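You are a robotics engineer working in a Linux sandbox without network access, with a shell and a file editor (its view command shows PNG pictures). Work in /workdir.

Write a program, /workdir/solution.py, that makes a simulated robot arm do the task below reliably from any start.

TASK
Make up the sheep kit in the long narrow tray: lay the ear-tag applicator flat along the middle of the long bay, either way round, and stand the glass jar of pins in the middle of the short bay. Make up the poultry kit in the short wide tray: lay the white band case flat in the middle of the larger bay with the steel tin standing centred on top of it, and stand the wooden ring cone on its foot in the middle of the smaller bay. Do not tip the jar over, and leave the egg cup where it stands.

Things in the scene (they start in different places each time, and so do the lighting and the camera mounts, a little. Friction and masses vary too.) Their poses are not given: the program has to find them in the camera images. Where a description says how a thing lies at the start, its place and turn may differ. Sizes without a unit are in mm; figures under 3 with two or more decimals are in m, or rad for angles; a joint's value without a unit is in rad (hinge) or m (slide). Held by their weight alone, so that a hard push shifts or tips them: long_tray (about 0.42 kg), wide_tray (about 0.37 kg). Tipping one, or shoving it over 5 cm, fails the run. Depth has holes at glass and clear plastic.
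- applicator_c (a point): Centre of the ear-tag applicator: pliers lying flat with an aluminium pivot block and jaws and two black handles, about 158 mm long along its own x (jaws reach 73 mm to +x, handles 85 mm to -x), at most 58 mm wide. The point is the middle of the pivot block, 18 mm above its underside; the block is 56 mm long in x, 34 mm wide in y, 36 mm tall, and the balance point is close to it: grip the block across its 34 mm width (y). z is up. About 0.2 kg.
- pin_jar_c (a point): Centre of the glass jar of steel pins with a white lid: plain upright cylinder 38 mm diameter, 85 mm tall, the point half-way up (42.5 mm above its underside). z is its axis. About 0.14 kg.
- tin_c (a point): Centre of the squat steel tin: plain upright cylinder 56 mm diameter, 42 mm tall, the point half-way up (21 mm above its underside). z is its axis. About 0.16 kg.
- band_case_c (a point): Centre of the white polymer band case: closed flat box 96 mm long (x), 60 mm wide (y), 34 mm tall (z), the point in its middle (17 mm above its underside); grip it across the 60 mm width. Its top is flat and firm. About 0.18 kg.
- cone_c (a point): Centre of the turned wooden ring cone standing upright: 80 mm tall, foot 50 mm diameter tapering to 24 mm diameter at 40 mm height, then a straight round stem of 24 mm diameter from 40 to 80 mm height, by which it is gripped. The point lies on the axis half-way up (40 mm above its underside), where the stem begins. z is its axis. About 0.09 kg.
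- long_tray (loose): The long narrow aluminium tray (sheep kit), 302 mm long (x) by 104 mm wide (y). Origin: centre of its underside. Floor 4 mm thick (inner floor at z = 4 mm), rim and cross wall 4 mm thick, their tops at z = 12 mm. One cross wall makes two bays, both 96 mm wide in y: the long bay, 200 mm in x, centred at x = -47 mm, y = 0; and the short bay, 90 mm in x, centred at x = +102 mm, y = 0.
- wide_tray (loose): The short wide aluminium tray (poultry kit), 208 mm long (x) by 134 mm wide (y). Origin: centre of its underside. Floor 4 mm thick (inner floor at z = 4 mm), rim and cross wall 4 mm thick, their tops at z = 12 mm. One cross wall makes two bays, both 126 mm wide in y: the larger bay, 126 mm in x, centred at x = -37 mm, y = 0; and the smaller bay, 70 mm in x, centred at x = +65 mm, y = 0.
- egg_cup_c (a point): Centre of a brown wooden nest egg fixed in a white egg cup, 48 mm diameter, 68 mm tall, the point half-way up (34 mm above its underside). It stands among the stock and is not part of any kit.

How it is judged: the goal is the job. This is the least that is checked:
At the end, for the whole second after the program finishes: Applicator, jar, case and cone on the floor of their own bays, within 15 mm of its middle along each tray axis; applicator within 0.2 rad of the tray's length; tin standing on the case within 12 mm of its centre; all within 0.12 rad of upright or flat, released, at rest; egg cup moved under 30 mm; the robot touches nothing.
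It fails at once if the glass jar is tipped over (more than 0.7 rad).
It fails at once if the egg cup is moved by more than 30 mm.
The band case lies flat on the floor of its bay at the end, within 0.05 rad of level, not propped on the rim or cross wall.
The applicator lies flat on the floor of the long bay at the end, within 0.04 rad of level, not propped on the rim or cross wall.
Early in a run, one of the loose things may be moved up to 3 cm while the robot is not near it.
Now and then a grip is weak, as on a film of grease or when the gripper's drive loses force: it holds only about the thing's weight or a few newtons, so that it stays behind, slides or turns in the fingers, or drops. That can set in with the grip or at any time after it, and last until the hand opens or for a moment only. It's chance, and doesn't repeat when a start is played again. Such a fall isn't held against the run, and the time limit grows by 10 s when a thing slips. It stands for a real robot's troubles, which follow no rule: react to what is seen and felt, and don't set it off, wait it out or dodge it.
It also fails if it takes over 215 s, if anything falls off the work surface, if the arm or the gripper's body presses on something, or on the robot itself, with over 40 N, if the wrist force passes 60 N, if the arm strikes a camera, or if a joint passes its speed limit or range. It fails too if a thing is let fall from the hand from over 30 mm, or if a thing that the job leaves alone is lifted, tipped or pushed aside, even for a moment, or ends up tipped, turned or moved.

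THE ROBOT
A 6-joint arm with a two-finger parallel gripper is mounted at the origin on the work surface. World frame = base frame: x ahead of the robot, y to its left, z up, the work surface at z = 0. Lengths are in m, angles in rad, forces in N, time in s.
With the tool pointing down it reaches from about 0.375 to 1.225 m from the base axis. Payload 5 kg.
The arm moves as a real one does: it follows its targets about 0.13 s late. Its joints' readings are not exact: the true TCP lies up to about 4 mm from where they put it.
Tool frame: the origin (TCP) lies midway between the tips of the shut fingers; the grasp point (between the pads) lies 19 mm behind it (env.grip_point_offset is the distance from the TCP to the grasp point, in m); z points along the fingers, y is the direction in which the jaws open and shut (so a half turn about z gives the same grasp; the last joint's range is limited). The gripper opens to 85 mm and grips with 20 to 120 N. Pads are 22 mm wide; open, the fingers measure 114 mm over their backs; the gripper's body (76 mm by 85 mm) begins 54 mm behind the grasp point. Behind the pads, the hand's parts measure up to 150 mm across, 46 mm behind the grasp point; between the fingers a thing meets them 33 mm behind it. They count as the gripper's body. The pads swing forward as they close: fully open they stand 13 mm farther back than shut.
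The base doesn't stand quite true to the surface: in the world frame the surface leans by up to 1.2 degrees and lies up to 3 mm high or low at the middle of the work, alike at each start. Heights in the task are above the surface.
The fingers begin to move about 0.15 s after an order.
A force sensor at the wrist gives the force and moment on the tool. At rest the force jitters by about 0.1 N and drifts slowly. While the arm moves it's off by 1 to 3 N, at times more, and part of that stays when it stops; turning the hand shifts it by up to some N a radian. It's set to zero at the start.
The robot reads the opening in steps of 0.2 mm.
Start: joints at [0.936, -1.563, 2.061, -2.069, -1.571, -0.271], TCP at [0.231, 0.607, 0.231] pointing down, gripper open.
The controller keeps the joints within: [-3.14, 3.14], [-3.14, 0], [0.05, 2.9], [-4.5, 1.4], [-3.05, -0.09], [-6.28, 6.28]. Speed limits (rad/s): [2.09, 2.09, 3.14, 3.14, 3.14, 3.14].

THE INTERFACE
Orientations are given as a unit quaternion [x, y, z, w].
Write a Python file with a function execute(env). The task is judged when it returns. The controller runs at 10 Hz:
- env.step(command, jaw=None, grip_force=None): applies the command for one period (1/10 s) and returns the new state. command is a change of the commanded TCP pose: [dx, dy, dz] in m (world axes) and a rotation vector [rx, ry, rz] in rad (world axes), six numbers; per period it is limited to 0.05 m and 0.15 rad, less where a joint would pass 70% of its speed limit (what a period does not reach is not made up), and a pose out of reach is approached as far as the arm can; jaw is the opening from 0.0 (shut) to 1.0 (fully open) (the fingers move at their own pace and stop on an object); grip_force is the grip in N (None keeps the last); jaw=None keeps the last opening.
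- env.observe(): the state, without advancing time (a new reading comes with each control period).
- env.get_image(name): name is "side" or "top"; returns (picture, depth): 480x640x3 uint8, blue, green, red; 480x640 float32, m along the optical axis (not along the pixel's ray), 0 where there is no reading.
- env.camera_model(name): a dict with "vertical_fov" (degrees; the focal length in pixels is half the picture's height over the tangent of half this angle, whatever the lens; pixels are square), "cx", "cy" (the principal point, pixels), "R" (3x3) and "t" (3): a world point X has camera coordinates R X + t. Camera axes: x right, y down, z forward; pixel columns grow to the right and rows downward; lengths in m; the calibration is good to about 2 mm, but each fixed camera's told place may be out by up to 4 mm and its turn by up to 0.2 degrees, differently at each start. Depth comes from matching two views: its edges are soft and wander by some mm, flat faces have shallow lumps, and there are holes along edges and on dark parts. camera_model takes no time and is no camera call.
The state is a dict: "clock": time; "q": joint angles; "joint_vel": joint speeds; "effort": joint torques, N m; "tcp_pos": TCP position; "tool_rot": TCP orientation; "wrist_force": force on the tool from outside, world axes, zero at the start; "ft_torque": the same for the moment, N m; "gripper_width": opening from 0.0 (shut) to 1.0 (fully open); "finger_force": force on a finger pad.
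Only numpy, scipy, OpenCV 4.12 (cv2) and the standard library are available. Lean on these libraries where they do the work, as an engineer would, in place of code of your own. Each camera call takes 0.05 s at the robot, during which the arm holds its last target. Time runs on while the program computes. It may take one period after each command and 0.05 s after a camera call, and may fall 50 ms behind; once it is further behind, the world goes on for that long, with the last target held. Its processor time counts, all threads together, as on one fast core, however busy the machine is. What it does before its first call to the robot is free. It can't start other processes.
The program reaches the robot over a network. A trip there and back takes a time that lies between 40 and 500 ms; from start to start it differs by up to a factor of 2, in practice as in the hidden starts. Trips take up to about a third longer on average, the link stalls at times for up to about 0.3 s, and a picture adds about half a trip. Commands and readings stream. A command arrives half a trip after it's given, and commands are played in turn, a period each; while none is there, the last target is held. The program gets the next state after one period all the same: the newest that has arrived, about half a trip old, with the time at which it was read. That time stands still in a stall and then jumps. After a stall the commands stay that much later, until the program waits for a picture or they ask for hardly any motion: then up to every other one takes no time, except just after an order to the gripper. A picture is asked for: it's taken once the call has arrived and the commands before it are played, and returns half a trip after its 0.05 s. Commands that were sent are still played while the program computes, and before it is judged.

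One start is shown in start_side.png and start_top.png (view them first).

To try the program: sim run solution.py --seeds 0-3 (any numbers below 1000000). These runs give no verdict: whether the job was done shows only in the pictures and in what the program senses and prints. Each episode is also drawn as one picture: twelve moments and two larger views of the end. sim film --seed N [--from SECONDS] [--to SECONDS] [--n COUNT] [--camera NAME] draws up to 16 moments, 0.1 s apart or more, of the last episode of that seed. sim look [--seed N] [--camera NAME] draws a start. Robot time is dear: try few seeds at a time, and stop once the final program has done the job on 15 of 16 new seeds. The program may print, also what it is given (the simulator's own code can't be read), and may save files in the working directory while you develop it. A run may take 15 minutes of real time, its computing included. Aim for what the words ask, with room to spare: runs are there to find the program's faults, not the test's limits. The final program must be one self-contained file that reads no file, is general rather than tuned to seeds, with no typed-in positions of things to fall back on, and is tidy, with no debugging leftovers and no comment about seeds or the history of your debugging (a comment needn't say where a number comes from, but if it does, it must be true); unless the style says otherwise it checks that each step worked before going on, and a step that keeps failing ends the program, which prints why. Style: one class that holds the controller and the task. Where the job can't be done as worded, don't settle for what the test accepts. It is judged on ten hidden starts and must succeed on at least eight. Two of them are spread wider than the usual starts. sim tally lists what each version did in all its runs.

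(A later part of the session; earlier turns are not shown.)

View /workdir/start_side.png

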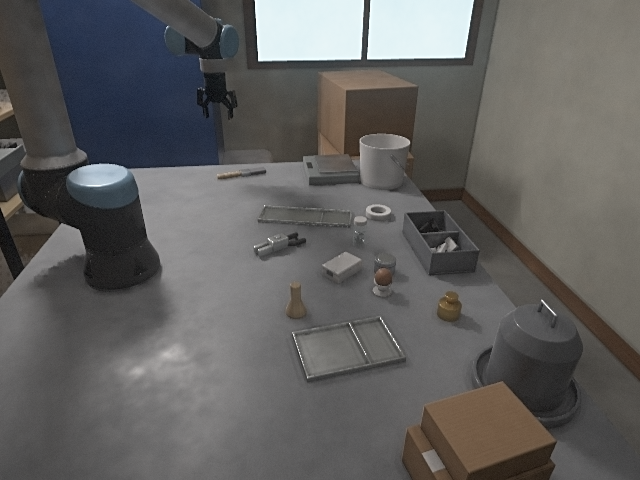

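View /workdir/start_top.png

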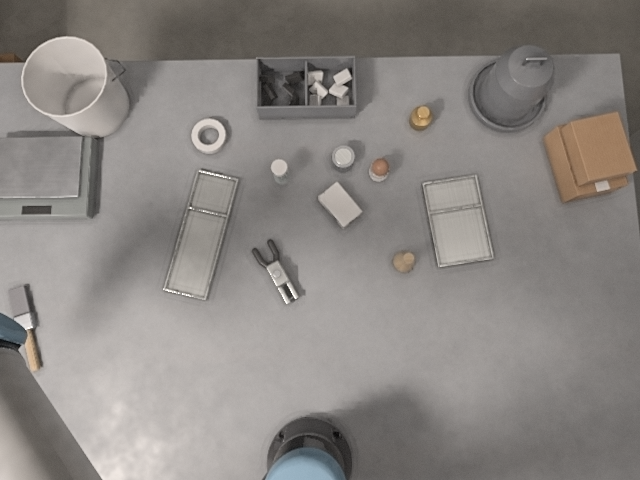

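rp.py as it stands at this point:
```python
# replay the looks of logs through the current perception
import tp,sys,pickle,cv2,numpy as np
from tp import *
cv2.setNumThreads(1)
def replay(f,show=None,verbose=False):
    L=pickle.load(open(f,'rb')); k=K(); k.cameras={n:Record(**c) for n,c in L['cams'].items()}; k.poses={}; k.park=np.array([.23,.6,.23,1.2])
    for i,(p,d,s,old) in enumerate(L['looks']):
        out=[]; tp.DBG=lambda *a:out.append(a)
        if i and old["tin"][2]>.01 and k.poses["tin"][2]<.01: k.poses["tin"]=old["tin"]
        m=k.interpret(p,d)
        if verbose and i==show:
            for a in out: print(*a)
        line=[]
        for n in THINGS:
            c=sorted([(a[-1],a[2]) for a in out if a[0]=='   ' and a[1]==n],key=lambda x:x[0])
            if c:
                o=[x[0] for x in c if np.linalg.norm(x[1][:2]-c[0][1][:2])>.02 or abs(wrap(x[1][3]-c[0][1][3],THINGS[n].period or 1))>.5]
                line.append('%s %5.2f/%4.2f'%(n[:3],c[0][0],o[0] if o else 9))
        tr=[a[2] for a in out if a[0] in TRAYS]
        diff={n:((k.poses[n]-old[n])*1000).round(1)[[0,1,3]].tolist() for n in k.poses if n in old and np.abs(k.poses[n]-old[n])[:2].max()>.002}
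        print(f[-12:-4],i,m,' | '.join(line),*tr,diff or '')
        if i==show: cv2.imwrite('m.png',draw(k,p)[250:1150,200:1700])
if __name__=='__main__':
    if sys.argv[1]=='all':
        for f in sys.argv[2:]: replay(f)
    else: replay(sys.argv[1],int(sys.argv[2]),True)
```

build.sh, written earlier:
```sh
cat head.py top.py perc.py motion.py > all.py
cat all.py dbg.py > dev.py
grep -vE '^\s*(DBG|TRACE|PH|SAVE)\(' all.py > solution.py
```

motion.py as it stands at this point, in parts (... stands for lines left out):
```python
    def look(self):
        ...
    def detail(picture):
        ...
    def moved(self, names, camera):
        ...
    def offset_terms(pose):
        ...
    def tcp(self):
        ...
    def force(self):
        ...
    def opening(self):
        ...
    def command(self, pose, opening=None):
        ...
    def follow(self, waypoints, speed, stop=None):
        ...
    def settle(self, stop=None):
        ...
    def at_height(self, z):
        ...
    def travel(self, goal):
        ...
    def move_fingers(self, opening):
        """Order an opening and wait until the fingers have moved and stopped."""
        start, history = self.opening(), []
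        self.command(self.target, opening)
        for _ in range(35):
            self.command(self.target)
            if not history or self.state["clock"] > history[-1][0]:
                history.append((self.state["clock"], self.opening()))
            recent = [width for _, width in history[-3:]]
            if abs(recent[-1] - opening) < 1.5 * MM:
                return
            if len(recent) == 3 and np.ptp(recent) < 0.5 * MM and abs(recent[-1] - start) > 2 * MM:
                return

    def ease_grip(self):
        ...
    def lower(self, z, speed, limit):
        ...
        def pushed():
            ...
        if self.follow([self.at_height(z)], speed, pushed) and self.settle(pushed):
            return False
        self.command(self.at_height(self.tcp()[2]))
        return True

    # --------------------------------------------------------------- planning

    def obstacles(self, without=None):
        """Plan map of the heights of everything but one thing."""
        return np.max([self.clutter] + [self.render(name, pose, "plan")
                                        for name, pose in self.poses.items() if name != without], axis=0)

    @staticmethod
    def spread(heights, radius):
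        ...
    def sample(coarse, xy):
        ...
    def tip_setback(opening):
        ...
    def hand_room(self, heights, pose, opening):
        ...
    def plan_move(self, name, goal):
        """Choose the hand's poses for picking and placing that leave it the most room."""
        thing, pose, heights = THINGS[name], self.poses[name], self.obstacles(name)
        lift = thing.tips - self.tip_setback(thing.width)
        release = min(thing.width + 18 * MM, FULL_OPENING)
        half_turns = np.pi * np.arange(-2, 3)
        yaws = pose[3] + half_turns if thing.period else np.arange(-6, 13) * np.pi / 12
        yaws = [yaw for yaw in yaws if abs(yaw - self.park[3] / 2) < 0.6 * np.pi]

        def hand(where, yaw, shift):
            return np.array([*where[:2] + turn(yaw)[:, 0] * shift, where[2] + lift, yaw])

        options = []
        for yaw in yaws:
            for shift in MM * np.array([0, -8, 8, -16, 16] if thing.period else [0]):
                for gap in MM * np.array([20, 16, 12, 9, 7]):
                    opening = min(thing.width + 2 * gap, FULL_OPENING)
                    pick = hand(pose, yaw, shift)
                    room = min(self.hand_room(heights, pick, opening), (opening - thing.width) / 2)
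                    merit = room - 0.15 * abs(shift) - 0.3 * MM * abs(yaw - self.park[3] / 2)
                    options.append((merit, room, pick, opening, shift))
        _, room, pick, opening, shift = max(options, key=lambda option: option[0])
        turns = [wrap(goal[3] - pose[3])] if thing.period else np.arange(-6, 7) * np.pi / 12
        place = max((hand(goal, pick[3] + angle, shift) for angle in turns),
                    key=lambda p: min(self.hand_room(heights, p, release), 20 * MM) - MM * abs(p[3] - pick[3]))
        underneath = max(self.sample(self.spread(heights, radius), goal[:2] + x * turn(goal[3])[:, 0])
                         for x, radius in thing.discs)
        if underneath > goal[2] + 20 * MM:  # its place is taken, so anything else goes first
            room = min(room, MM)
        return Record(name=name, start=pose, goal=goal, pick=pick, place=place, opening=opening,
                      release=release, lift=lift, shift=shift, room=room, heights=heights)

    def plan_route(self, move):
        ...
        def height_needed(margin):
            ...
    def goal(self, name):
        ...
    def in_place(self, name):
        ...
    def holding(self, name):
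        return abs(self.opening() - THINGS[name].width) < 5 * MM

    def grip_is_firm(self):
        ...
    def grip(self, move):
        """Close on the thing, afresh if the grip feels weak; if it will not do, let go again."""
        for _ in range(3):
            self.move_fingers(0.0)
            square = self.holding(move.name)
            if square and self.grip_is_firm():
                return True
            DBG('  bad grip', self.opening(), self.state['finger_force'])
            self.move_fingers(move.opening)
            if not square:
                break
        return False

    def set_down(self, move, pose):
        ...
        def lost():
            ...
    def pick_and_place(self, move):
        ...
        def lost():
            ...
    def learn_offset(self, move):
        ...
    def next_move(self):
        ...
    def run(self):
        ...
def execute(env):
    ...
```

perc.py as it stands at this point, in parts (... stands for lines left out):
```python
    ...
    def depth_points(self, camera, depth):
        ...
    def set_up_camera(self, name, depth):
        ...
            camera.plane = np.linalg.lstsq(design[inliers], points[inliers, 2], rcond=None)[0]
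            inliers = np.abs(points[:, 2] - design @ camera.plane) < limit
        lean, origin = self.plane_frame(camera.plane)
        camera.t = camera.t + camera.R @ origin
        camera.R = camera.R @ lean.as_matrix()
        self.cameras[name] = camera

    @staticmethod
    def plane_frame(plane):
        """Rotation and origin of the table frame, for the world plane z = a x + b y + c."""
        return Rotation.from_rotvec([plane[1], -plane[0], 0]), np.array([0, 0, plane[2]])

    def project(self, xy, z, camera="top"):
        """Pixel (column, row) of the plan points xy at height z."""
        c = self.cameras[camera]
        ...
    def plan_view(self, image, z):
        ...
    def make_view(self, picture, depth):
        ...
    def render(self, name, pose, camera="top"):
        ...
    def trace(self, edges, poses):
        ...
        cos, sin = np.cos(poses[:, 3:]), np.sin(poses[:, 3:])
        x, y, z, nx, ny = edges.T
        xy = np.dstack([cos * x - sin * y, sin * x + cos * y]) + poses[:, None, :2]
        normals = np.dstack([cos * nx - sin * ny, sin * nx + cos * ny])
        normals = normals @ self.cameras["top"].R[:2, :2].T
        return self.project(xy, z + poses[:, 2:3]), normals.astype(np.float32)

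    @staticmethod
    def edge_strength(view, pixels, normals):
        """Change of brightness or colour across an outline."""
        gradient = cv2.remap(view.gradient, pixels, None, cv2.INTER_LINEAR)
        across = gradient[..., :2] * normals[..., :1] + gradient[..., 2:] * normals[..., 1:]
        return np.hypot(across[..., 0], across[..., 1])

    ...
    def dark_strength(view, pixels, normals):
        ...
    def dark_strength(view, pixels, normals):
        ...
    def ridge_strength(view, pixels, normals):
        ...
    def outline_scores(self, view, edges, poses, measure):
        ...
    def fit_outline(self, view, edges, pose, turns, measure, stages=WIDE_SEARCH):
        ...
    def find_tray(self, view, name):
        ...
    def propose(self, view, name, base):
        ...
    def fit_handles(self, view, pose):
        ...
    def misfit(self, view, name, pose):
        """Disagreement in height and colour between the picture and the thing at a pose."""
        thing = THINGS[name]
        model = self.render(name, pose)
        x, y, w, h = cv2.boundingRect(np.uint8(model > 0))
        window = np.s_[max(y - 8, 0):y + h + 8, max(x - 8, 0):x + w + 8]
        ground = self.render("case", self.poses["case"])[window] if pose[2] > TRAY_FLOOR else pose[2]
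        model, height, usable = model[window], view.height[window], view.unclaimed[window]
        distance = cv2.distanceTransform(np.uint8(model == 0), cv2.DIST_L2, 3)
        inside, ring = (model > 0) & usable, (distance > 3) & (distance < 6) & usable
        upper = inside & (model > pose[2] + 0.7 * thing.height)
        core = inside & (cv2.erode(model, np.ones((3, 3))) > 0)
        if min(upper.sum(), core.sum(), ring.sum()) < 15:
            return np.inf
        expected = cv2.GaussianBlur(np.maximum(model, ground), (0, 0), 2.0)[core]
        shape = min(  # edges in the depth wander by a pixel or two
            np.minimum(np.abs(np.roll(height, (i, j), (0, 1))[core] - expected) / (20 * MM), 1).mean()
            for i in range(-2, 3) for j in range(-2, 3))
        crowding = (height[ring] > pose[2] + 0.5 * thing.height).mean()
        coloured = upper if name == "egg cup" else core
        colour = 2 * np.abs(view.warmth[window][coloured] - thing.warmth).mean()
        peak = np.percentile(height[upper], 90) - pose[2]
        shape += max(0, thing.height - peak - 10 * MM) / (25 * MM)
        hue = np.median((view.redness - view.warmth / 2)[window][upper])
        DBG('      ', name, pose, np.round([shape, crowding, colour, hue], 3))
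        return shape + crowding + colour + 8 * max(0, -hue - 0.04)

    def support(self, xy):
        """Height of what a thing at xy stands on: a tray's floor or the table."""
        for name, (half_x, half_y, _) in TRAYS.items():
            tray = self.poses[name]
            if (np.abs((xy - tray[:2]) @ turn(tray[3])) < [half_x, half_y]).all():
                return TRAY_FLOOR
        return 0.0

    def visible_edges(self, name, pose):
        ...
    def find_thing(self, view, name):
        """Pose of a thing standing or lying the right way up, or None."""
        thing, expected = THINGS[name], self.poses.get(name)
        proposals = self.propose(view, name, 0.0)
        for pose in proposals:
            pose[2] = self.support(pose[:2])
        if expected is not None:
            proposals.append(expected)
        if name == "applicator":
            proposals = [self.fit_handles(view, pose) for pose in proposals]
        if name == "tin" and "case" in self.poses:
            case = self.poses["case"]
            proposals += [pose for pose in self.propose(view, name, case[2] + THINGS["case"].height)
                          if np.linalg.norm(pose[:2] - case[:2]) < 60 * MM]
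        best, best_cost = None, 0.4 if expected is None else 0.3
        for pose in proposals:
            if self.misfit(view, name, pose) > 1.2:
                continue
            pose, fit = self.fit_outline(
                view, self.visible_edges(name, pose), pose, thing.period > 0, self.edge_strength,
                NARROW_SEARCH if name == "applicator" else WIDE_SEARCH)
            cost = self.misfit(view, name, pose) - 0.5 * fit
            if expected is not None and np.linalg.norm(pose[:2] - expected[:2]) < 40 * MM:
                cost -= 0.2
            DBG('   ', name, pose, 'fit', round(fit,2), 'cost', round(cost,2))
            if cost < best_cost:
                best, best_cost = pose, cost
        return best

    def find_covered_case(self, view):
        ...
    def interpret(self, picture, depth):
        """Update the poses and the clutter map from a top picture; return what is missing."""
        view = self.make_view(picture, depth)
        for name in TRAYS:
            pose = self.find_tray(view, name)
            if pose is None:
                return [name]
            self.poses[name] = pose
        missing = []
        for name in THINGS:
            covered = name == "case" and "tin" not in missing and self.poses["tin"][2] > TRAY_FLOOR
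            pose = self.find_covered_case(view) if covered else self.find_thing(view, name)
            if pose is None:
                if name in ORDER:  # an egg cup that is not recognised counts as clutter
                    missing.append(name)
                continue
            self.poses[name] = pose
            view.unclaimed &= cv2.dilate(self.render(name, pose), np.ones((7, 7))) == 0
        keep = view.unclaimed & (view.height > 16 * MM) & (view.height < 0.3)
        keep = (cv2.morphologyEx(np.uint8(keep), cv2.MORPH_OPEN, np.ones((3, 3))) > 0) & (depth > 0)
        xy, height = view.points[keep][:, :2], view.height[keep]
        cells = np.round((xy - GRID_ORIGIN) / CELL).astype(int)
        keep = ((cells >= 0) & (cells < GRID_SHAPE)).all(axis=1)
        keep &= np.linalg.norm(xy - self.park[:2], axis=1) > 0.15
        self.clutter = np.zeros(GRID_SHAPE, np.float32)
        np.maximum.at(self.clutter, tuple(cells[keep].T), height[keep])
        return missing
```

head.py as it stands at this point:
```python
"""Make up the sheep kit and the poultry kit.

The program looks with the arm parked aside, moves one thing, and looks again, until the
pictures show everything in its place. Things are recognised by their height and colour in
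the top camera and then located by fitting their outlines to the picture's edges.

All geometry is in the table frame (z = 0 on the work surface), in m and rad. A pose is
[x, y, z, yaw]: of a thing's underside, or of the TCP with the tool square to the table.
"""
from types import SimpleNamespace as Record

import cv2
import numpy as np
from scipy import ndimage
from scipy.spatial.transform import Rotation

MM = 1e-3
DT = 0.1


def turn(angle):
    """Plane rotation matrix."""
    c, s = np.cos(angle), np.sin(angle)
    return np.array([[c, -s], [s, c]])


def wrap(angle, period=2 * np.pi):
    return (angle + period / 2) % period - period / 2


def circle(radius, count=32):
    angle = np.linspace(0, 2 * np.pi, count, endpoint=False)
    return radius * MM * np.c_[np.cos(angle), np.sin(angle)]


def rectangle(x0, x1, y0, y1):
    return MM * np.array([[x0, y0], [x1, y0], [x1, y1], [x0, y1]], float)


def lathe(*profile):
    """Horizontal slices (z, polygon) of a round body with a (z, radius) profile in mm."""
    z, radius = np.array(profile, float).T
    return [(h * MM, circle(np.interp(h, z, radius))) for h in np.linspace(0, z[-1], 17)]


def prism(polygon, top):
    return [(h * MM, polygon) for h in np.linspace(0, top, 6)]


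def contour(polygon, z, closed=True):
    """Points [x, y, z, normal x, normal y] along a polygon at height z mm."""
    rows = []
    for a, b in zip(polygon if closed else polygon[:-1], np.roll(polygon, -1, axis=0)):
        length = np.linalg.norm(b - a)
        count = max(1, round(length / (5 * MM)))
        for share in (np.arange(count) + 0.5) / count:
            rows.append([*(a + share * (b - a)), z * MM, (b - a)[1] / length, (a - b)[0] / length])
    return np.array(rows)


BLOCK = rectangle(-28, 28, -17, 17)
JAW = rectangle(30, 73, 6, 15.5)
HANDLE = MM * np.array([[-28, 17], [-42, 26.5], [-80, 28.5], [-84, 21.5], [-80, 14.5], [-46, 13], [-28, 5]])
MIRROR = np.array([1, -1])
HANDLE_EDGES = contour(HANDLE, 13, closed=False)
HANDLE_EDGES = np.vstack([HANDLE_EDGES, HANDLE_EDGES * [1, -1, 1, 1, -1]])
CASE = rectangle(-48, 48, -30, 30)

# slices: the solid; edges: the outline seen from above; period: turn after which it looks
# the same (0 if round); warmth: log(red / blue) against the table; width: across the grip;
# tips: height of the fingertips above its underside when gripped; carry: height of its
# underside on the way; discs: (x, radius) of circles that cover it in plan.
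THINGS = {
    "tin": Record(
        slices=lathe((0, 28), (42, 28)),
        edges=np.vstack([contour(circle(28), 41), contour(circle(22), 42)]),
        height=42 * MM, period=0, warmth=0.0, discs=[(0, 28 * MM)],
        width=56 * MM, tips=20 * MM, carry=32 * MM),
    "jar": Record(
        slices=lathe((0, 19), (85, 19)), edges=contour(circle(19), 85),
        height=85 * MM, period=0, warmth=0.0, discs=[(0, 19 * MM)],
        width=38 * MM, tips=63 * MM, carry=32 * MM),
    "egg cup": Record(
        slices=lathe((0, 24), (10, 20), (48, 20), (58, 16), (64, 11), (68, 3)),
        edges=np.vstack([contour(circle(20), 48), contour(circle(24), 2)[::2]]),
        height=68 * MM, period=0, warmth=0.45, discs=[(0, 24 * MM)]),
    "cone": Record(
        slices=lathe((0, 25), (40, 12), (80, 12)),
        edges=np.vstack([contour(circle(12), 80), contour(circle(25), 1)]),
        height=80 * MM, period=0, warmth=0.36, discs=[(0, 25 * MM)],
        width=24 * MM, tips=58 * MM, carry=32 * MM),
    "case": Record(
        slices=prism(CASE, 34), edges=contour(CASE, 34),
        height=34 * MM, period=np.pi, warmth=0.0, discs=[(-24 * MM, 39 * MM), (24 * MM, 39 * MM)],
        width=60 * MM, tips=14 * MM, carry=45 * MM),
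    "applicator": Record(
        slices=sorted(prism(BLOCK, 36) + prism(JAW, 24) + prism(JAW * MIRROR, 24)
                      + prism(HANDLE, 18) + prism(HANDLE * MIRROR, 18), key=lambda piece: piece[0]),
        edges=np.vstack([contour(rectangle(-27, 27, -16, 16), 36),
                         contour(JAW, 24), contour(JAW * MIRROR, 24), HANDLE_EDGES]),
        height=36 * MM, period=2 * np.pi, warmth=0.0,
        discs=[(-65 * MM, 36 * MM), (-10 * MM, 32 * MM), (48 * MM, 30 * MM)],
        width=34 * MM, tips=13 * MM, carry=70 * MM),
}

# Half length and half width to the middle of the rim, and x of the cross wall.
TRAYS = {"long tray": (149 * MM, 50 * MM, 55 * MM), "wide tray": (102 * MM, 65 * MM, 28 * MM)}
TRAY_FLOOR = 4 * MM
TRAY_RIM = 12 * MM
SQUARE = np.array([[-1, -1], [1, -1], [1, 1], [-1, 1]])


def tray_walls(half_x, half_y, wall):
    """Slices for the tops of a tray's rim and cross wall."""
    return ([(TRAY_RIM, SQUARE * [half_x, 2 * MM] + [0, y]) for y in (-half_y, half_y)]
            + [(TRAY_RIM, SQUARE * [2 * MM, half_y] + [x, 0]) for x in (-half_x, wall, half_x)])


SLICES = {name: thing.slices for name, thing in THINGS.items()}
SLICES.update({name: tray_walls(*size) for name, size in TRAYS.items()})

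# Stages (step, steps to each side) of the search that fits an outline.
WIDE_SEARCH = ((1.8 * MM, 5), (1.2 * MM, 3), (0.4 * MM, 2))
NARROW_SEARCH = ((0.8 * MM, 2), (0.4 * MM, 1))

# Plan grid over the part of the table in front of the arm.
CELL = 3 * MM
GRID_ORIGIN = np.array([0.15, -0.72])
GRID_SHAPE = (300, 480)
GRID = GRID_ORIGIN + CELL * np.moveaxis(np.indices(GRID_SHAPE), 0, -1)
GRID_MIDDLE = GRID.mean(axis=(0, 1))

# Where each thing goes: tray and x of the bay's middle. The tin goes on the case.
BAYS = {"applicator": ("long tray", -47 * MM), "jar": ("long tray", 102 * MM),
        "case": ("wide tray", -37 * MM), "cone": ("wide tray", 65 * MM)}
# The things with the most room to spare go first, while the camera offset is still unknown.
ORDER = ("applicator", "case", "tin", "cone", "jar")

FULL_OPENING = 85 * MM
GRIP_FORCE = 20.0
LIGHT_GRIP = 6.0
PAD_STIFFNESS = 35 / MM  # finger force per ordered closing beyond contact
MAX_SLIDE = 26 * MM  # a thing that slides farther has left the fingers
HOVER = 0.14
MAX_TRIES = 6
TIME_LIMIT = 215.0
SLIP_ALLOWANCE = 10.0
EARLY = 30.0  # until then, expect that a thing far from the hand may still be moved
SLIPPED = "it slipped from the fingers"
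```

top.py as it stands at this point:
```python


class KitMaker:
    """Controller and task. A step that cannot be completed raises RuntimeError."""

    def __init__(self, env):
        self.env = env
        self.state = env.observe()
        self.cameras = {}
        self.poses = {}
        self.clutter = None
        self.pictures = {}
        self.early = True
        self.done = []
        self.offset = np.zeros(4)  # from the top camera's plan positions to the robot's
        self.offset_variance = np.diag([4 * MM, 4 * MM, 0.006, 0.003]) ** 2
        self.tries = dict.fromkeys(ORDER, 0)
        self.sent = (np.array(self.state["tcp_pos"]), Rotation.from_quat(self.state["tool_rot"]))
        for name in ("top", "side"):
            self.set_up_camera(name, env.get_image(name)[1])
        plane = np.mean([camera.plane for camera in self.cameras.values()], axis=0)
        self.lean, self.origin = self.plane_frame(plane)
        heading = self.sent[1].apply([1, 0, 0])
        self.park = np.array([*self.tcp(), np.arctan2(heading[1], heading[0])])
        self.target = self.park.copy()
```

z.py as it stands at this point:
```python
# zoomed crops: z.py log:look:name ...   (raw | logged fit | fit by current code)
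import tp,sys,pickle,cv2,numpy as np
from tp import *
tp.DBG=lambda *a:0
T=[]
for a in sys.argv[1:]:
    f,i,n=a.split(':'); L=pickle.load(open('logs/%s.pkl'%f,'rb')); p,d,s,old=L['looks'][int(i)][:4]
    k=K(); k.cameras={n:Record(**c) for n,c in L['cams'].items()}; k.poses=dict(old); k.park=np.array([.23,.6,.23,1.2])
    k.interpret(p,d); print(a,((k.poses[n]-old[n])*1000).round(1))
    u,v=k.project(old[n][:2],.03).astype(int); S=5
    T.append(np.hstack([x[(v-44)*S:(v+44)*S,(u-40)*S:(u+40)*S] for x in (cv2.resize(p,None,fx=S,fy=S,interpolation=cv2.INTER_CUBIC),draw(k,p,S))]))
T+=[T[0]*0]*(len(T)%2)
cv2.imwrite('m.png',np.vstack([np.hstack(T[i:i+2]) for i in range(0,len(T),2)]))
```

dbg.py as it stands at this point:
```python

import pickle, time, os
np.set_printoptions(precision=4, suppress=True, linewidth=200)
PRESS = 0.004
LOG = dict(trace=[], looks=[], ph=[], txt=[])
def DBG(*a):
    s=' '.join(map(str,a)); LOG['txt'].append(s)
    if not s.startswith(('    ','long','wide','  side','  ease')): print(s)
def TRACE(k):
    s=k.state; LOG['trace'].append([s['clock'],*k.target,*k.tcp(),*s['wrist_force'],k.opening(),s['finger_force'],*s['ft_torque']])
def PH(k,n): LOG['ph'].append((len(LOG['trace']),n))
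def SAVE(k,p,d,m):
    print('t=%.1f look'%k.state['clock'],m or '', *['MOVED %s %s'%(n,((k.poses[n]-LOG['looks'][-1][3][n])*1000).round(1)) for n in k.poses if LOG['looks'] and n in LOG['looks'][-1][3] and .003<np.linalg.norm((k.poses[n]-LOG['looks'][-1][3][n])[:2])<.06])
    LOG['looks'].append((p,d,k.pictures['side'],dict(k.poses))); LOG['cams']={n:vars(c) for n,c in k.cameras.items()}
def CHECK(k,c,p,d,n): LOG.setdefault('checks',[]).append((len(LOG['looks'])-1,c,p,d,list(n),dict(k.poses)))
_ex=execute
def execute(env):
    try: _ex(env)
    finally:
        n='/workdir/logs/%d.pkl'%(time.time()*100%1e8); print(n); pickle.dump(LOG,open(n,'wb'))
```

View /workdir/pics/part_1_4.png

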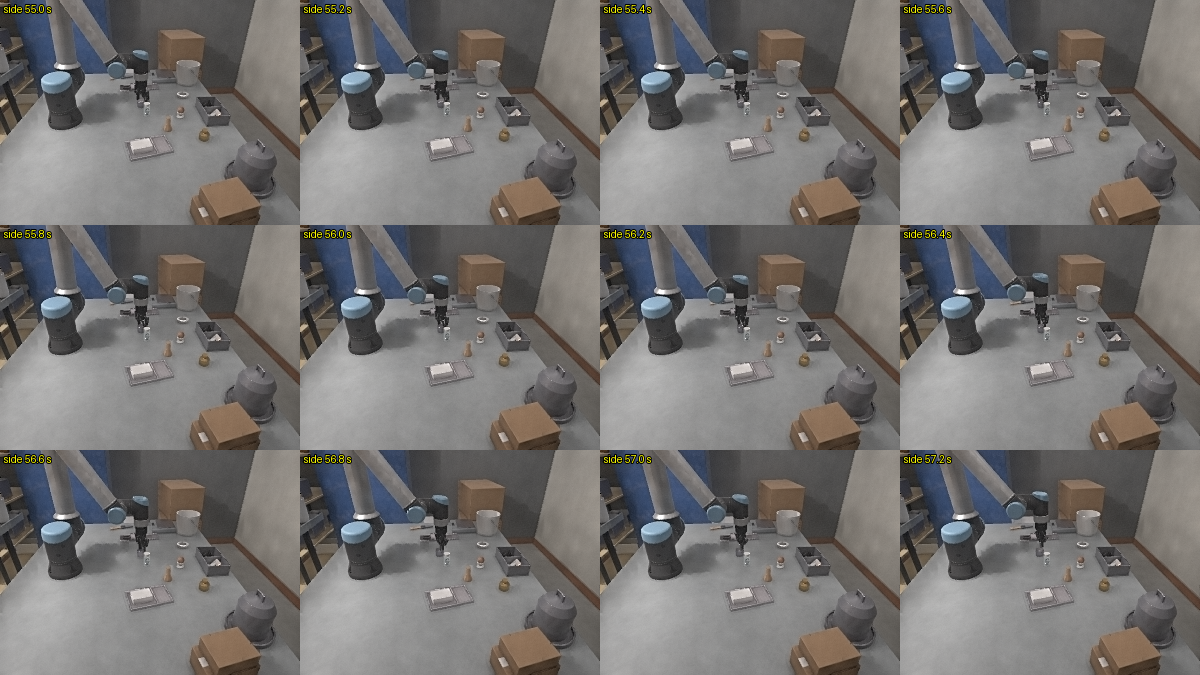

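```bash
cd /workdir; python3 - <<'E'
def R(a,b):
    global s
    assert a in s,a
    s=s.replace(a,b)
s=open('motion.py').read()
R("        return abs(self.opening() - THINGS[name].width) < 5 * MM","        return -SQUEEZE + 1.5 * MM < self.opening() - THINGS[name].width < 4 * MM")
R("self.move_fingers(0.0)","self.move_fingers(THINGS[move.name].width - SQUEEZE)")
R("            if abs(recent[-1] - opening) < 1.5 * MM:","            if abs(recent[-1] - opening) < MM:")
i=s.index("    def obstacles"); j=s.index("    @staticmethod\n    def spread")
ob=s[i:j]; s=s[:i]+s[j:]
open('motion.py','w').write(s)
s=open('head.py').read()
R("LIGHT_GRIP = 6.0\n","""LIGHT_GRIP = 6.0
# How far past a thing's width the fingers are ordered. Ordered shut, they would wedge on top
# of a thing that slides out, because the pads swing forward as they close.
SQUEEZE = 4 * MM
""")
open('head.py','w').write(s)
s=open('perc.py').read()
R("    def support(",ob+"    def support(")
R("peak - 10 * MM","peak - 13 * MM")
R("best, best_cost = None, 0.4 if expected is None else 0.3","occupied = self.obstacles(name) if expected is not None else None\n        best, best_cost = None, 0.55")
R('''                cost -= 0.2
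''','''                cost -= 0.2
            elif expected is not None and self.sample(occupied[::2, ::2], pose[:2]) > pose[2] + 20 * MM:
                cost += 0.3
''')
R("        keep = view.unclaimed &","        if missing:\n            return missing\n        keep = view.unclaimed &")
R("        np.maximum.at(self.clutter, tuple(cells[keep].T), height[keep])\n        return missing","        np.maximum.at(self.clutter, tuple(cells[keep].T), height[keep])\n        return []")
i=s.index("    def support(")
s=s[:i]+'''    @staticmethod
    def sample(coarse, xy):
        """Values of a half-resolution plan map at the points xy."""
        cells = np.clip(np.round((xy - GRID_ORIGIN) / (2 * CELL)), 0, np.array(coarse.shape) - 1)
        return coarse[cells[..., 0].astype(int), cells[..., 1].astype(int)]

'''+s[i:]
open('perc.py','w').write(s)
s=open('motion.py').read()
i=s.index("    @staticmethod\n    def sample"); j=s.index("    @staticmethod\n    def tip_setback"); s=s[:i]+s[j:]
open('motion.py','w').write(s)
s=open('top.py').read(); R("self.clutter = None","self.clutter = np.zeros(GRID_SHAPE, np.float32)"); open('top.py','w').write(s)
E
sed -i 's/k.poses={};/k.poses={}; k.clutter=np.zeros(GRID_SHAPE,"f4");/' rp.py tp.py; sed -i 's/k.poses=dict(old);/k.poses=dict(old); k.clutter=np.zeros(GRID_SHAPE,"f4");/' z.py
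export OPENBLAS_NUM_THREADS=1; ls -S logs/* | head -11 | xargs -P4 -n1 python3 rp.py all > rp.txt; python3 - <<'E'
import re,collections
D=collections.defaultdict(list)
for l in open('rp.txt'):
    if '[]' not in l[:16] or "{" in l and 'applicator' not in l: print(l,end='')
    for n,a,b in re.findall(r'(\w{3}) +(-?[\d.]+)/(-?[\d.]+)',l): D[n].append((float(a),float(b)-float(a),l[:10]))
for n,v in D.items(): print(n,len(v),'worst cost',max(v),'least margin',min(v,key=lambda x:x[1]))
E
```

```text
tin 89 worst cost (0.14, 0.42000000000000004, '22439939 0') least margin (0.02, 0.36, '22344343 0')
jar 89 worst cost (0.09, 8.91, '22509274 0') least margin (0.09, 8.91, '22509274 0')
egg 89 worst cost (0.19, 0.37999999999999995, '22441538 0') least margin (0.08, 0.21999999999999997, '22492218 0')
con 89 worst cost (0.37, 8.63, '22508792 0') least margin (-0.24, 1.28, '22344343 7')
cas 89 worst cost (0.13, 0.68, '22344343 2') least margin (-0.06, 0.49, '22509274 0')
app 89 worst cost (0.04, 0.6499999999999999, '22492218 2') least margin (0.0, 0.58, '22377074 0')
```

```bash
cd /workdir; python3 - <<'E'
def R(a,b):
    global s
    assert a in s,a
    s=s.replace(a,b)
s=open('motion.py').read()
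R("for shift in MM * np.array([0, -8, 8, -16, 16] if thing.period else [0]):","for shift in MM * np.array(thing.shifts):")
R("merit = room - 0.15 * abs(shift) - 0.3 * MM * abs(yaw - self.park[3] / 2)","merit = (min(room, 12 * MM) + 0.1 * room - 0.2 * abs(shift)\n                             - 0.2 * MM * abs(yaw - self.park[3] / 2))")
open('motion.py','w').write(s)
s=open('head.py').read()
R("carry=32 * MM)","carry=32 * MM, shifts=[0])")
R("carry=45 * MM)","carry=45 * MM, shifts=[0, -8, 8, -16, 16, -24, 24])")
R("carry=70 * MM)","carry=70 * MM, shifts=[0, -7, 7, 14])")
open('head.py','w').write(s)
E
sh build.sh; cat > inj.py <<'E'
_pp=KitMaker.pick_and_place; _f=KitMaker.follow
def pp(self,move):
    self.inj=None
    if move.name in INJ: self.inj=(move,INJ[move.name])
    return _pp(self,move)
def f(self,w,speed,stop=None):
    if getattr(self,'inj',None) and stop and len(w)>50:
        move,d=self.inj; self.inj=None; del INJ[move.name]; st=[0]
        def s2():
            if not st[0] and np.linalg.norm(self.target[:2]-move.place[:2])<d:
                st[0]=1; self.env.step(np.zeros(6),jaw=(THINGS[move.name].width+.002)/.085) if 0 else None
                self.cmdjaw=True; print('INJECT',move.name)
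            return stop() or (st[0] and self.state['finger_force']<.1)
        oc=self.command
        def cmd(p,o=None):
            if st[0]==1: st[0]=2; o=THINGS[move.name].width+.002
            oc(p,o)
        self.command=cmd; r=_f(self,w,speed,s2); del self.command
        return False
    return _f(self,w,speed,stop)
KitMaker.pick_and_place=pp; KitMaker.follow=f
E
(cat dev.py; echo "INJ={'cone':.09,'jar':.15,'tin':.07}"; cat inj.py) > e1.py
(cat dev.py; echo "INJ={'case':.08}"; cat inj.py; echo "THINGS['case'].carry=0.03; THINGS['applicator'].carry=0.03; INJ['applicator']=.07") > e2.py
(sim run e1.py --seeds 10; sim run e2.py --seeds 11) | cut -c1-170
```

```text
seed 10: ran (68.52 s, 4.91 s of it while the program computed)
  peaks (forces smoothed over 0.04 s; joint_speed as a share of its limit): {'wrist_N': 7.07, 'joint_speed': 0.43}
  printed:
    t=2.4 look 
    move applicator pick [ 0.6321 -0.0693  0.0122  0.3987] place [ 0.3488 -0.3659  0.0162 -0.1789] open 0.07400000000000001 room 0.02 z [0.07 0.07] 0.07
    applicator: the tin has moved; looking again
    t=10.8 look  MOVED tin [-14.2  10.2   0.    0. ]
    move applicator pick [ 0.6319 -0.0695  0.0122  0.3997] place [ 0.3495 -0.3661  0.0162 -0.1789] open 0.07400000000000001 room 0.02 z [0.07 0.07] 0.07
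      down 0.0 width 33.6 [-0.1  1.2  5.5] 6.9
    t=32.1 look 
      miss [ 1.0978 -0.4273] yaw 0.004799282004001704 offset [-0.1704  0.7114  1.0397 -0.3007]
    move case pick [ 0.475  -0.195   0.0094 -0.7479] place [ 0.4581  0.3444  0.0134 -0.1216] open 0.085 room 0.0125 z [0.045 0.045] 0.083
      down -0.0 width 59.5 [ 0.4  0.2 -1.9] 6.1
    t=52.4 look 
      miss [ 1.8 -5. ] yaw 0.0 offset [-0.2405  2.621   5.586   1.5763]
    move tin pick [0.4348 0.2296 0.0163 0.5236] place [0.4599 0.3394 0.0543 0.5236] open 0.085 room 0.0145 z [0.0501 0.0531] 0.053
    INJECT tin
    tin: it slipped from the fingers; looking again
    t=63.6 look ['tin'] MOVED case [  1.7   5.4   0.  -38.4]
    t=64.6 look ['tin']
    t=65.8 look ['tin']
    t=67.1 look ['tin']
    Stopped: cannot see the tin the right way up.
    /workdir/logs/22533093.pkl
seed 10 drawn, picture: /workdir/pics/film_28_10.png
1 run
seed 11: stopped at 157.99 s: the program stopped with an error, or used up its computing time (157.99 s, 5.71 s of it while the program computed)
  peaks (forces smoothed over 0.04 s; joint_speed as a share of its limit): {'wrist_N': 8.14, 'joint_speed': 0.52}
  printed:
    Traceback (most recent call last):
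      File "/workdir/e2.py", line 969, in execute
        n='/workdir/logs/%d.pkl'%(time.time()*100%1e8); print(n); pickle.dump(LOG,open(n,'wb'))
                                                                  ~~~~~~~~~~~^^^^^^^^^^^^^^^^^^
    OSError: [Errno 27] File too large
    t=3.1 look 
    move applicator pick [0.5078 0.025  0.0122 1.9449] place [ 0.3515 -0.3862  0.0162  3.1241] open 0.07400000000000001 room 0.02 z [0.1001 0.03  ] 0.1
    applicator: the applicator has moved; looking again
    t=12.1 look  MOVED applicator [ -2.5 -23.3   0.   41.4]
    move applicator pick [0.5053 0.0017 0.0122 1.9863] place [ 0.3516 -0.386   0.0162  3.1241] open 0.07400000000000001 room 0.02 z [0.1001 0.03  ] 0.1
    INJECT applicator
    applicator: it slipped from the fingers; looking again
    t=29.9 look 
    move applicator pick [ 0.3474 -0.3671  0.0162 -0.1042] place [ 0.3516 -0.3858  0.0162 -0.0185] open 0.07400000000000001 room 0.02 z [0.03 0.03] 0.03
    applicator: it slipped from the fingers; looking again
    t=44.7 look 
    move applicator pick [ 0.3473 -0.3682  0.0162 -0.0961] place [ 0.3514 -0.386   0.0162 -0.0174] open 0.07400000000000001 room 0.02 z [0.03 0.03] 0.03
      bad grip 0.033648653395784545 7.241299152374268
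      down 0.0 width 33.6 [-0.8  0.5 -2.1] 5.9
    t=66.8 look  MOVED applicator [  3.9 -18.4   0.   79. ]
      miss [-0.2396 -0.4907] yaw 0.0003896877996369952 offset [ 0.008   0.3179 -0.269  -0.0347]
    move case pick [0.5796 0.1838 0.0094 0.5992] place [ 0.3473  0.2381  0.0134 -0.0353] open 0.085 room 0.0125 z [0.03 0.03] 0.03
    INJECT case
    case: it slipped from the fingers; looking again
    t=80.7 look 
    move case pick [0.3752 0.2268 0.0134 0.0821] place [ 0.3474  0.2382  0.0134 -0.0353] open 0.085 room 0.0125 z [0.03 0.03] 0.03
      down -0.0 width 59.7 [-0.7  0.1 -0.9] 7.3
    t=97.7 look  MOVED case [ -26.4    9.8    0.  3014.9]
      miss [ 1.3601 -1.6284] yaw 3.132331164696174 offset [ 0.0186  1.1889  1.5478 -0.1291]
    move tin pick [0.7076 0.077  0.0163 0.5236] place [0.3488 0.2366 0.0543 0.5236] open 0.085 room 0.0145 z [0.032  0.0531] 0.053
      down 0.0 width 55.3 [-0.8 -0.3 -1.2] 7.4
    t=116.8 look 
      miss [4.  0.8] yaw 0.0 offset [-0.2292  1.8095  3.7449  1.7971]
    move cone pick [ 0.626  -0.0442  0.0577  0.5236] place [0.4495 0.2348 0.0617 0.5236] open 0.064 room 0.02 z [0.032 0.032] 0.032
      down -0.0 width 23.4 [-0.5  0.6 -0.3] 9.1
    t=135.1 look 
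      miss [-1.   1.8] yaw 0.0 offset [0.7481 1.5491 3.4481 1.6212]
    move jar pick [ 0.4606 -0.0966  0.0618  0.5236] place [ 0.5035 -0.389   0.0658  0.5236] open 0.078 room 0.02 z [0.032 0.032] 0.032
      bad grip 0.03745076112412178 6.717200988787226
      down 0.0 width 37.5 [-1.8  1.3  8.2] 8.9
    t=157.8 look 
      miss [-0.6  0. ] yaw 0.0 offset [0.8912 1.5724 3.4804 1.8502]
    Both kits are made up.
    /workdir/logs/22552676.pkl
seed 11 drawn, picture: /workdir/pics/film_29_11.png
1 run
```

```bash
cd /workdir; rm logs/22552676.pkl; sed -i "s/^def CHECK.*/def CHECK(*a): pass/; s/k.pictures\['side'\]/k.pictures['side'][0]/" dbg.py; export OPENBLAS_NUM_THREADS=1; python3 rp.py logs/22533093.pkl 4 | grep -E "tin|^2"; python3 z.py 22533093:3:case 22533093:4:case
```

View /workdir/m.png

View /workdir/pics/film_28_10.png

```text
22533093 0 [] tin -0.00/0.64 | jar -0.04/9.00 | egg  0.04/0.52 | con  0.06/9.00 | cas -0.11/0.61 | app -0.14/0.59 0.454 0.677 
22533093 1 [] tin -0.20/0.91 | jar -0.21/9.00 | egg -0.11/0.88 | con -0.20/9.00 | cas -0.35/0.72 | app -0.31/0.92 0.455 0.673 
22533093 2 [] tin -0.19/0.40 | jar -0.30/9.00 | egg -0.11/0.83 | con -0.12/9.00 | cas -0.32/0.91 | app -0.11/0.69 0.477 0.669 
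22533093 3 [] tin -0.22/0.52 | jar -0.31/9.00 | egg -0.11/0.65 | con -0.22/9.00 | cas -0.09/0.77 | app -0.23/0.75 0.477 0.638 
       tin [0.483 0.339 0.004 0.   ] [ 0.345  0.317  0.047 -0.004]
       tin [0.488  0.3306 0.004  0.    ] [ 0.443  0.336  0.04  -0.004]
    tin [0.488  0.3306 0.004  0.    ] fit 0.32 cost 0.96
       tin [ 0.351 -0.363  0.004  0.   ] [0.69  0.    0.025 0.003]
       tin [ 0.3502 -0.3712  0.004   0.    ] [0.645 0.    0.023 0.003]
    tin [ 0.3502 -0.3712  0.004   0.    ] fit 0.41 cost 0.76
       tin [0.585 0.534 0.    0.   ] [ 0.189  0.458  0.034 -0.006]
       tin [0.5796 0.538  0.     0.    ] [ 0.211  0.433  0.033 -0.006]
    tin [0.5796 0.538  0.     0.    ] fit 0.29 cost 0.83
       tin [0.4348 0.2296 0.     0.    ] [2.021 0.115 0.004 0.   ]
22533093 4 ['tin'] tin  0.76/0.83 | jar -0.29/9.00 | egg -0.13/0.77 | con -0.19/9.00 | cas -0.02/1.07 | app -0.23/0.75 0.477 0.609 
22533093 5 ['tin'] tin  0.71/0.90 | jar -0.19/9.00 | egg -0.11/0.76 | con -0.19/9.00 | cas -0.02/0.81 | app -0.30/0.79 0.477 0.573 
22533093 6 ['tin'] tin  0.73/0.75 | jar -0.25/9.00 | egg -0.10/0.83 | con -0.22/9.00 | cas -0.02/0.82 | app -0.23/0.69 0.475 0.574 
22533093 7 ['tin'] tin  0.79/0.86 | jar -0.23/9.00 | egg -0.04/0.88 | con -0.09/9.00 | cas -0.06/0.87 | app -0.23/0.71 0.474 0.574 
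22533093:3:case [0. 0. 0. 0.]
22533093:4:case [0. 0. 0. 0.]
```

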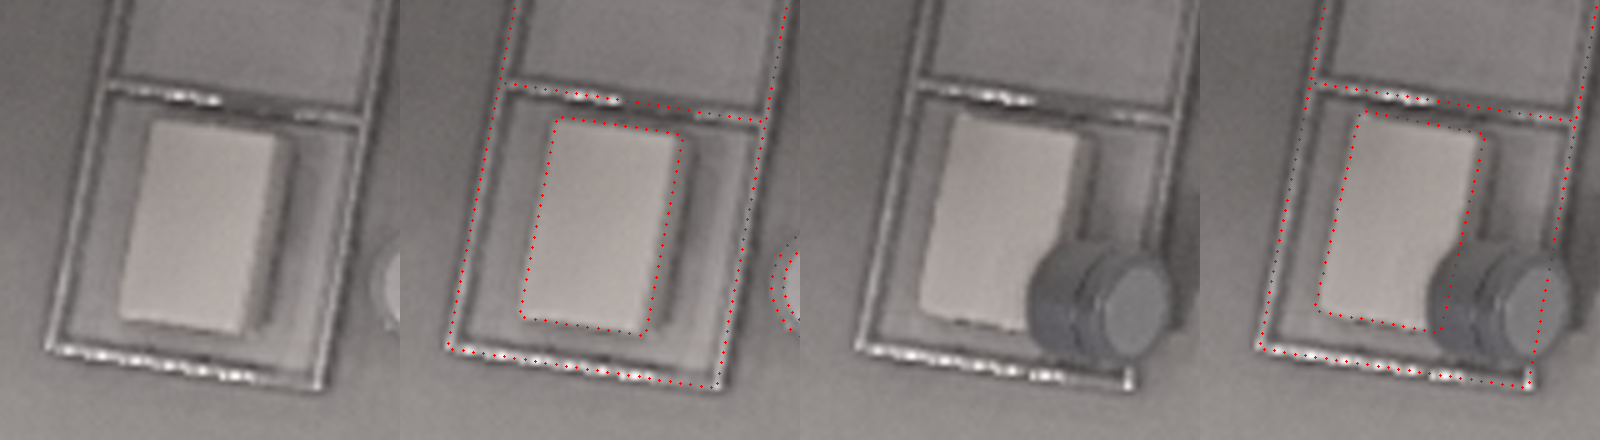

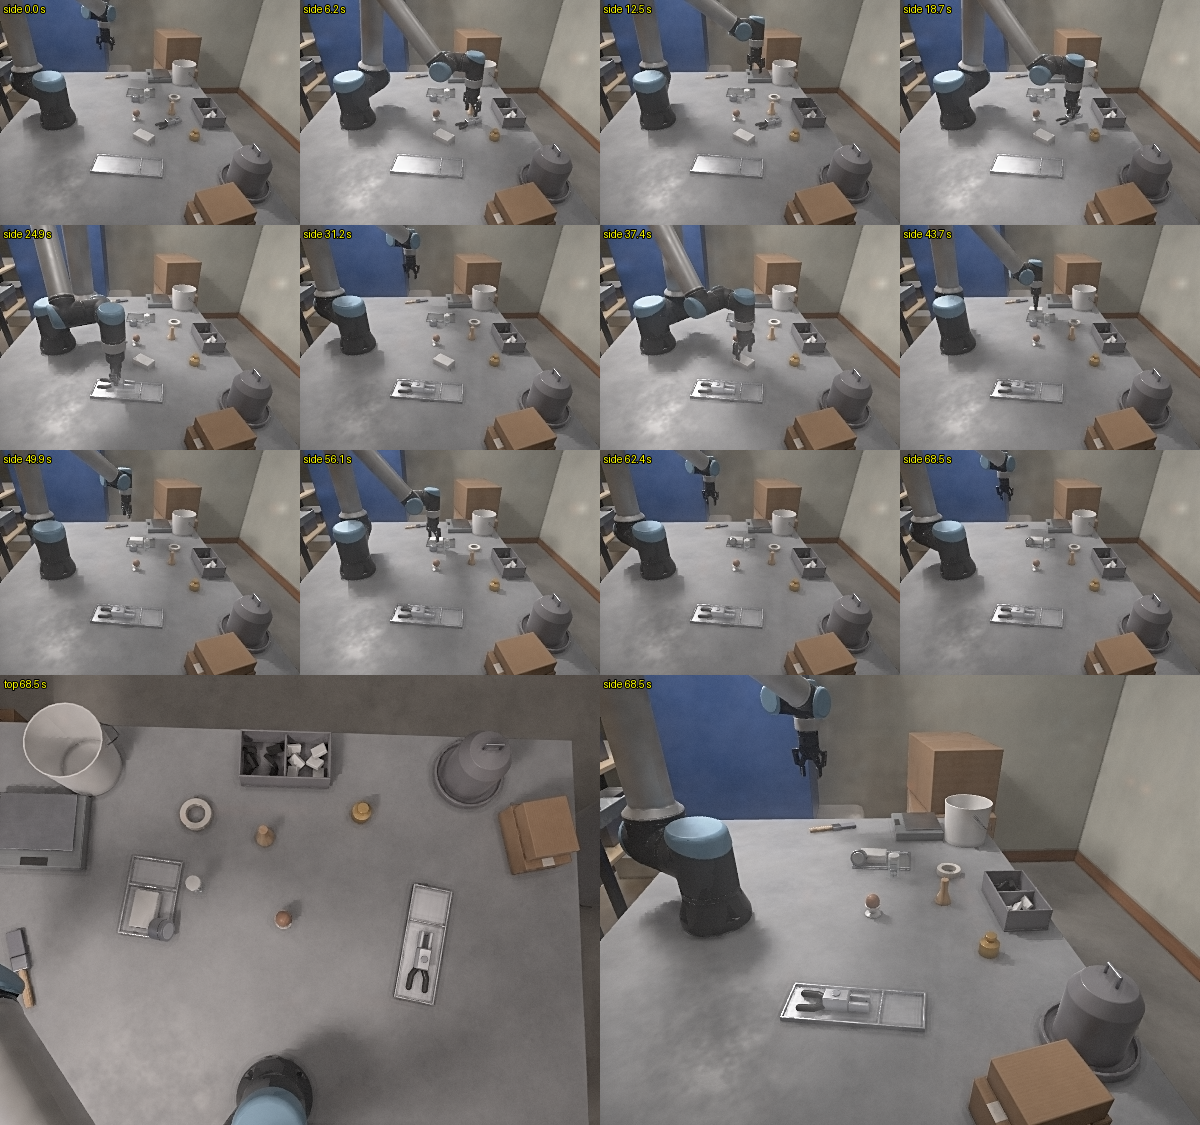

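```bash
cd /workdir; sh build.sh; (cat dev.py; echo "INJ={'cone':.065,'jar':.2}; ORDER=('jar','cone','case','tin','applicator')"; cat inj.py; echo "
_nm=KitMaker.next_move
def nm(s):
    m=_nm(s); return None if 'jar' in s.done and 'cone' in s.done else m
KitMaker.next_move=nm") > e1.py; sim run e1.py --seeds 12-13 | cut -c1-170
```

```text
seed 12: ran (74.56 s, 4.21 s of it while the program computed)
  peaks (forces smoothed over 0.04 s; joint_speed as a share of its limit): {'wrist_N': 3.65, 'joint_speed': 0.44}
  printed:
    t=2.4 look 
    move jar pick [0.5656 0.1154 0.0618 0.5236] place [ 0.599  -0.4043  0.0658  0.5236] open 0.078 room 0.02 z [0.0331 0.032 ] 0.051
    jar: the case has moved; looking again
    t=10.1 look  MOVED case [20.   8.8  0.   9.6]
    move jar pick [0.5656 0.1154 0.0618 0.5236] place [ 0.599  -0.4043  0.0658  0.5236] open 0.078 room 0.02 z [0.0331 0.032 ] 0.051
    INJECT jar
    jar: it slipped from the fingers; looking again
    t=25.2 look 
    move jar pick [ 0.5698 -0.2252  0.0618  0.5236] place [ 0.599  -0.4043  0.0658  0.5236] open 0.078 room 0.02 z [0.032 0.032] 0.032
      down 0.0 width 37.5 [-0.2  0.6 -1.3] 8.3
    t=45.3 look 
      miss [-0.8061 -3.4618] yaw 0.0 offset [-0.7512  1.3012 -2.4306  0.6557]
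    move cone pick [0.415  0.0974 0.0577 0.5236] place [0.6367 0.3476 0.0617 0.5236] open 0.064 room 0.02 z [0.032 0.032] 0.032
    INJECT cone
    cone: it slipped from the fingers; looking again
    t=58.1 look 
    move cone pick [0.6302 0.329  0.0617 0.5236] place [0.6366 0.3469 0.0617 0.5236] open 0.064 room 0.02 z [0.032 0.032] 0.032
      down -0.0 width 23.4 [-0.6  0.4 -1.2] 8.4
    t=73.2 look  MOVED cone [ 6.  17.5  0.   0. ]
      miss [-0.4 -0.4] yaw 0.0 offset [-0.7863  1.3618 -2.2629  0.6619]
    Both kits are made up.
    /workdir/logs/22565243.pkl
seed 13: ran (73.37 s, 3.34 s of it while the program computed)
  peaks (forces smoothed over 0.04 s; joint_speed as a share of its limit): {'wrist_N': 4.98, 'joint_speed': 0.46}
  printed:
    t=2.2 look 
    move jar pick [ 0.461  -0.0416  0.0618  0.5236] place [ 0.5251 -0.2592  0.0658  0.5236] open 0.078 room 0.02 z [0.0491 0.032 ] 0.049
    jar: the tin has moved; looking again
    t=9.6 look  MOVED tin [ 14.2 -20.    0.    0. ]
    move jar pick [ 0.461  -0.0416  0.0618  0.5236] place [ 0.5251 -0.2595  0.0658  0.5236] open 0.078 room 0.02 z [0.0491 0.032 ] 0.049
    INJECT jar
    jar: it slipped from the fingers; looking again
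    t=23.5 look 
    move jar pick [ 0.5246 -0.0822  0.0618  0.5236] place [ 0.5251 -0.2592  0.0658  0.5236] open 0.078 room 0.02 z [0.0491 0.032 ] 0.049
      down 0.0 width 37.5 [ 0.4  0.8 -2.1] 8.4
    t=43.2 look 
      miss [-0.1052 -0.607 ] yaw 0.0 offset [-0.1649  0.2856 -0.4122  0.0837]
    move cone pick [ 0.6446 -0.0194  0.0577  0.5236] place [0.5302 0.2695 0.0617 0.5236] open 0.064 room 0.02 z [0.032 0.032] 0.032
    INJECT cone
    cone: it slipped from the fingers; looking again
    t=56.0 look 
    move cone pick [0.5328 0.2522 0.0617 0.5236] place [0.5302 0.2695 0.0617 0.5236] open 0.064 room 0.02 z [0.032 0.032] 0.032
      down -0.0 width 23.4 [ 0.4  0.7 -1.1] 7.8
    t=72.0 look  MOVED cone [-1.8 15.9  0.   0. ]
      miss [ 0.8 -1.4] yaw 0.0 offset [-0.5001  0.8662  1.2135  0.3404]
    Both kits are made up.
    /workdir/logs/22565096.pkl
seed 12 drawn, picture: /workdir/pics/film_31_12.png
seed 13 drawn, picture: /workdir/pics/film_31_13.png
2 run
```

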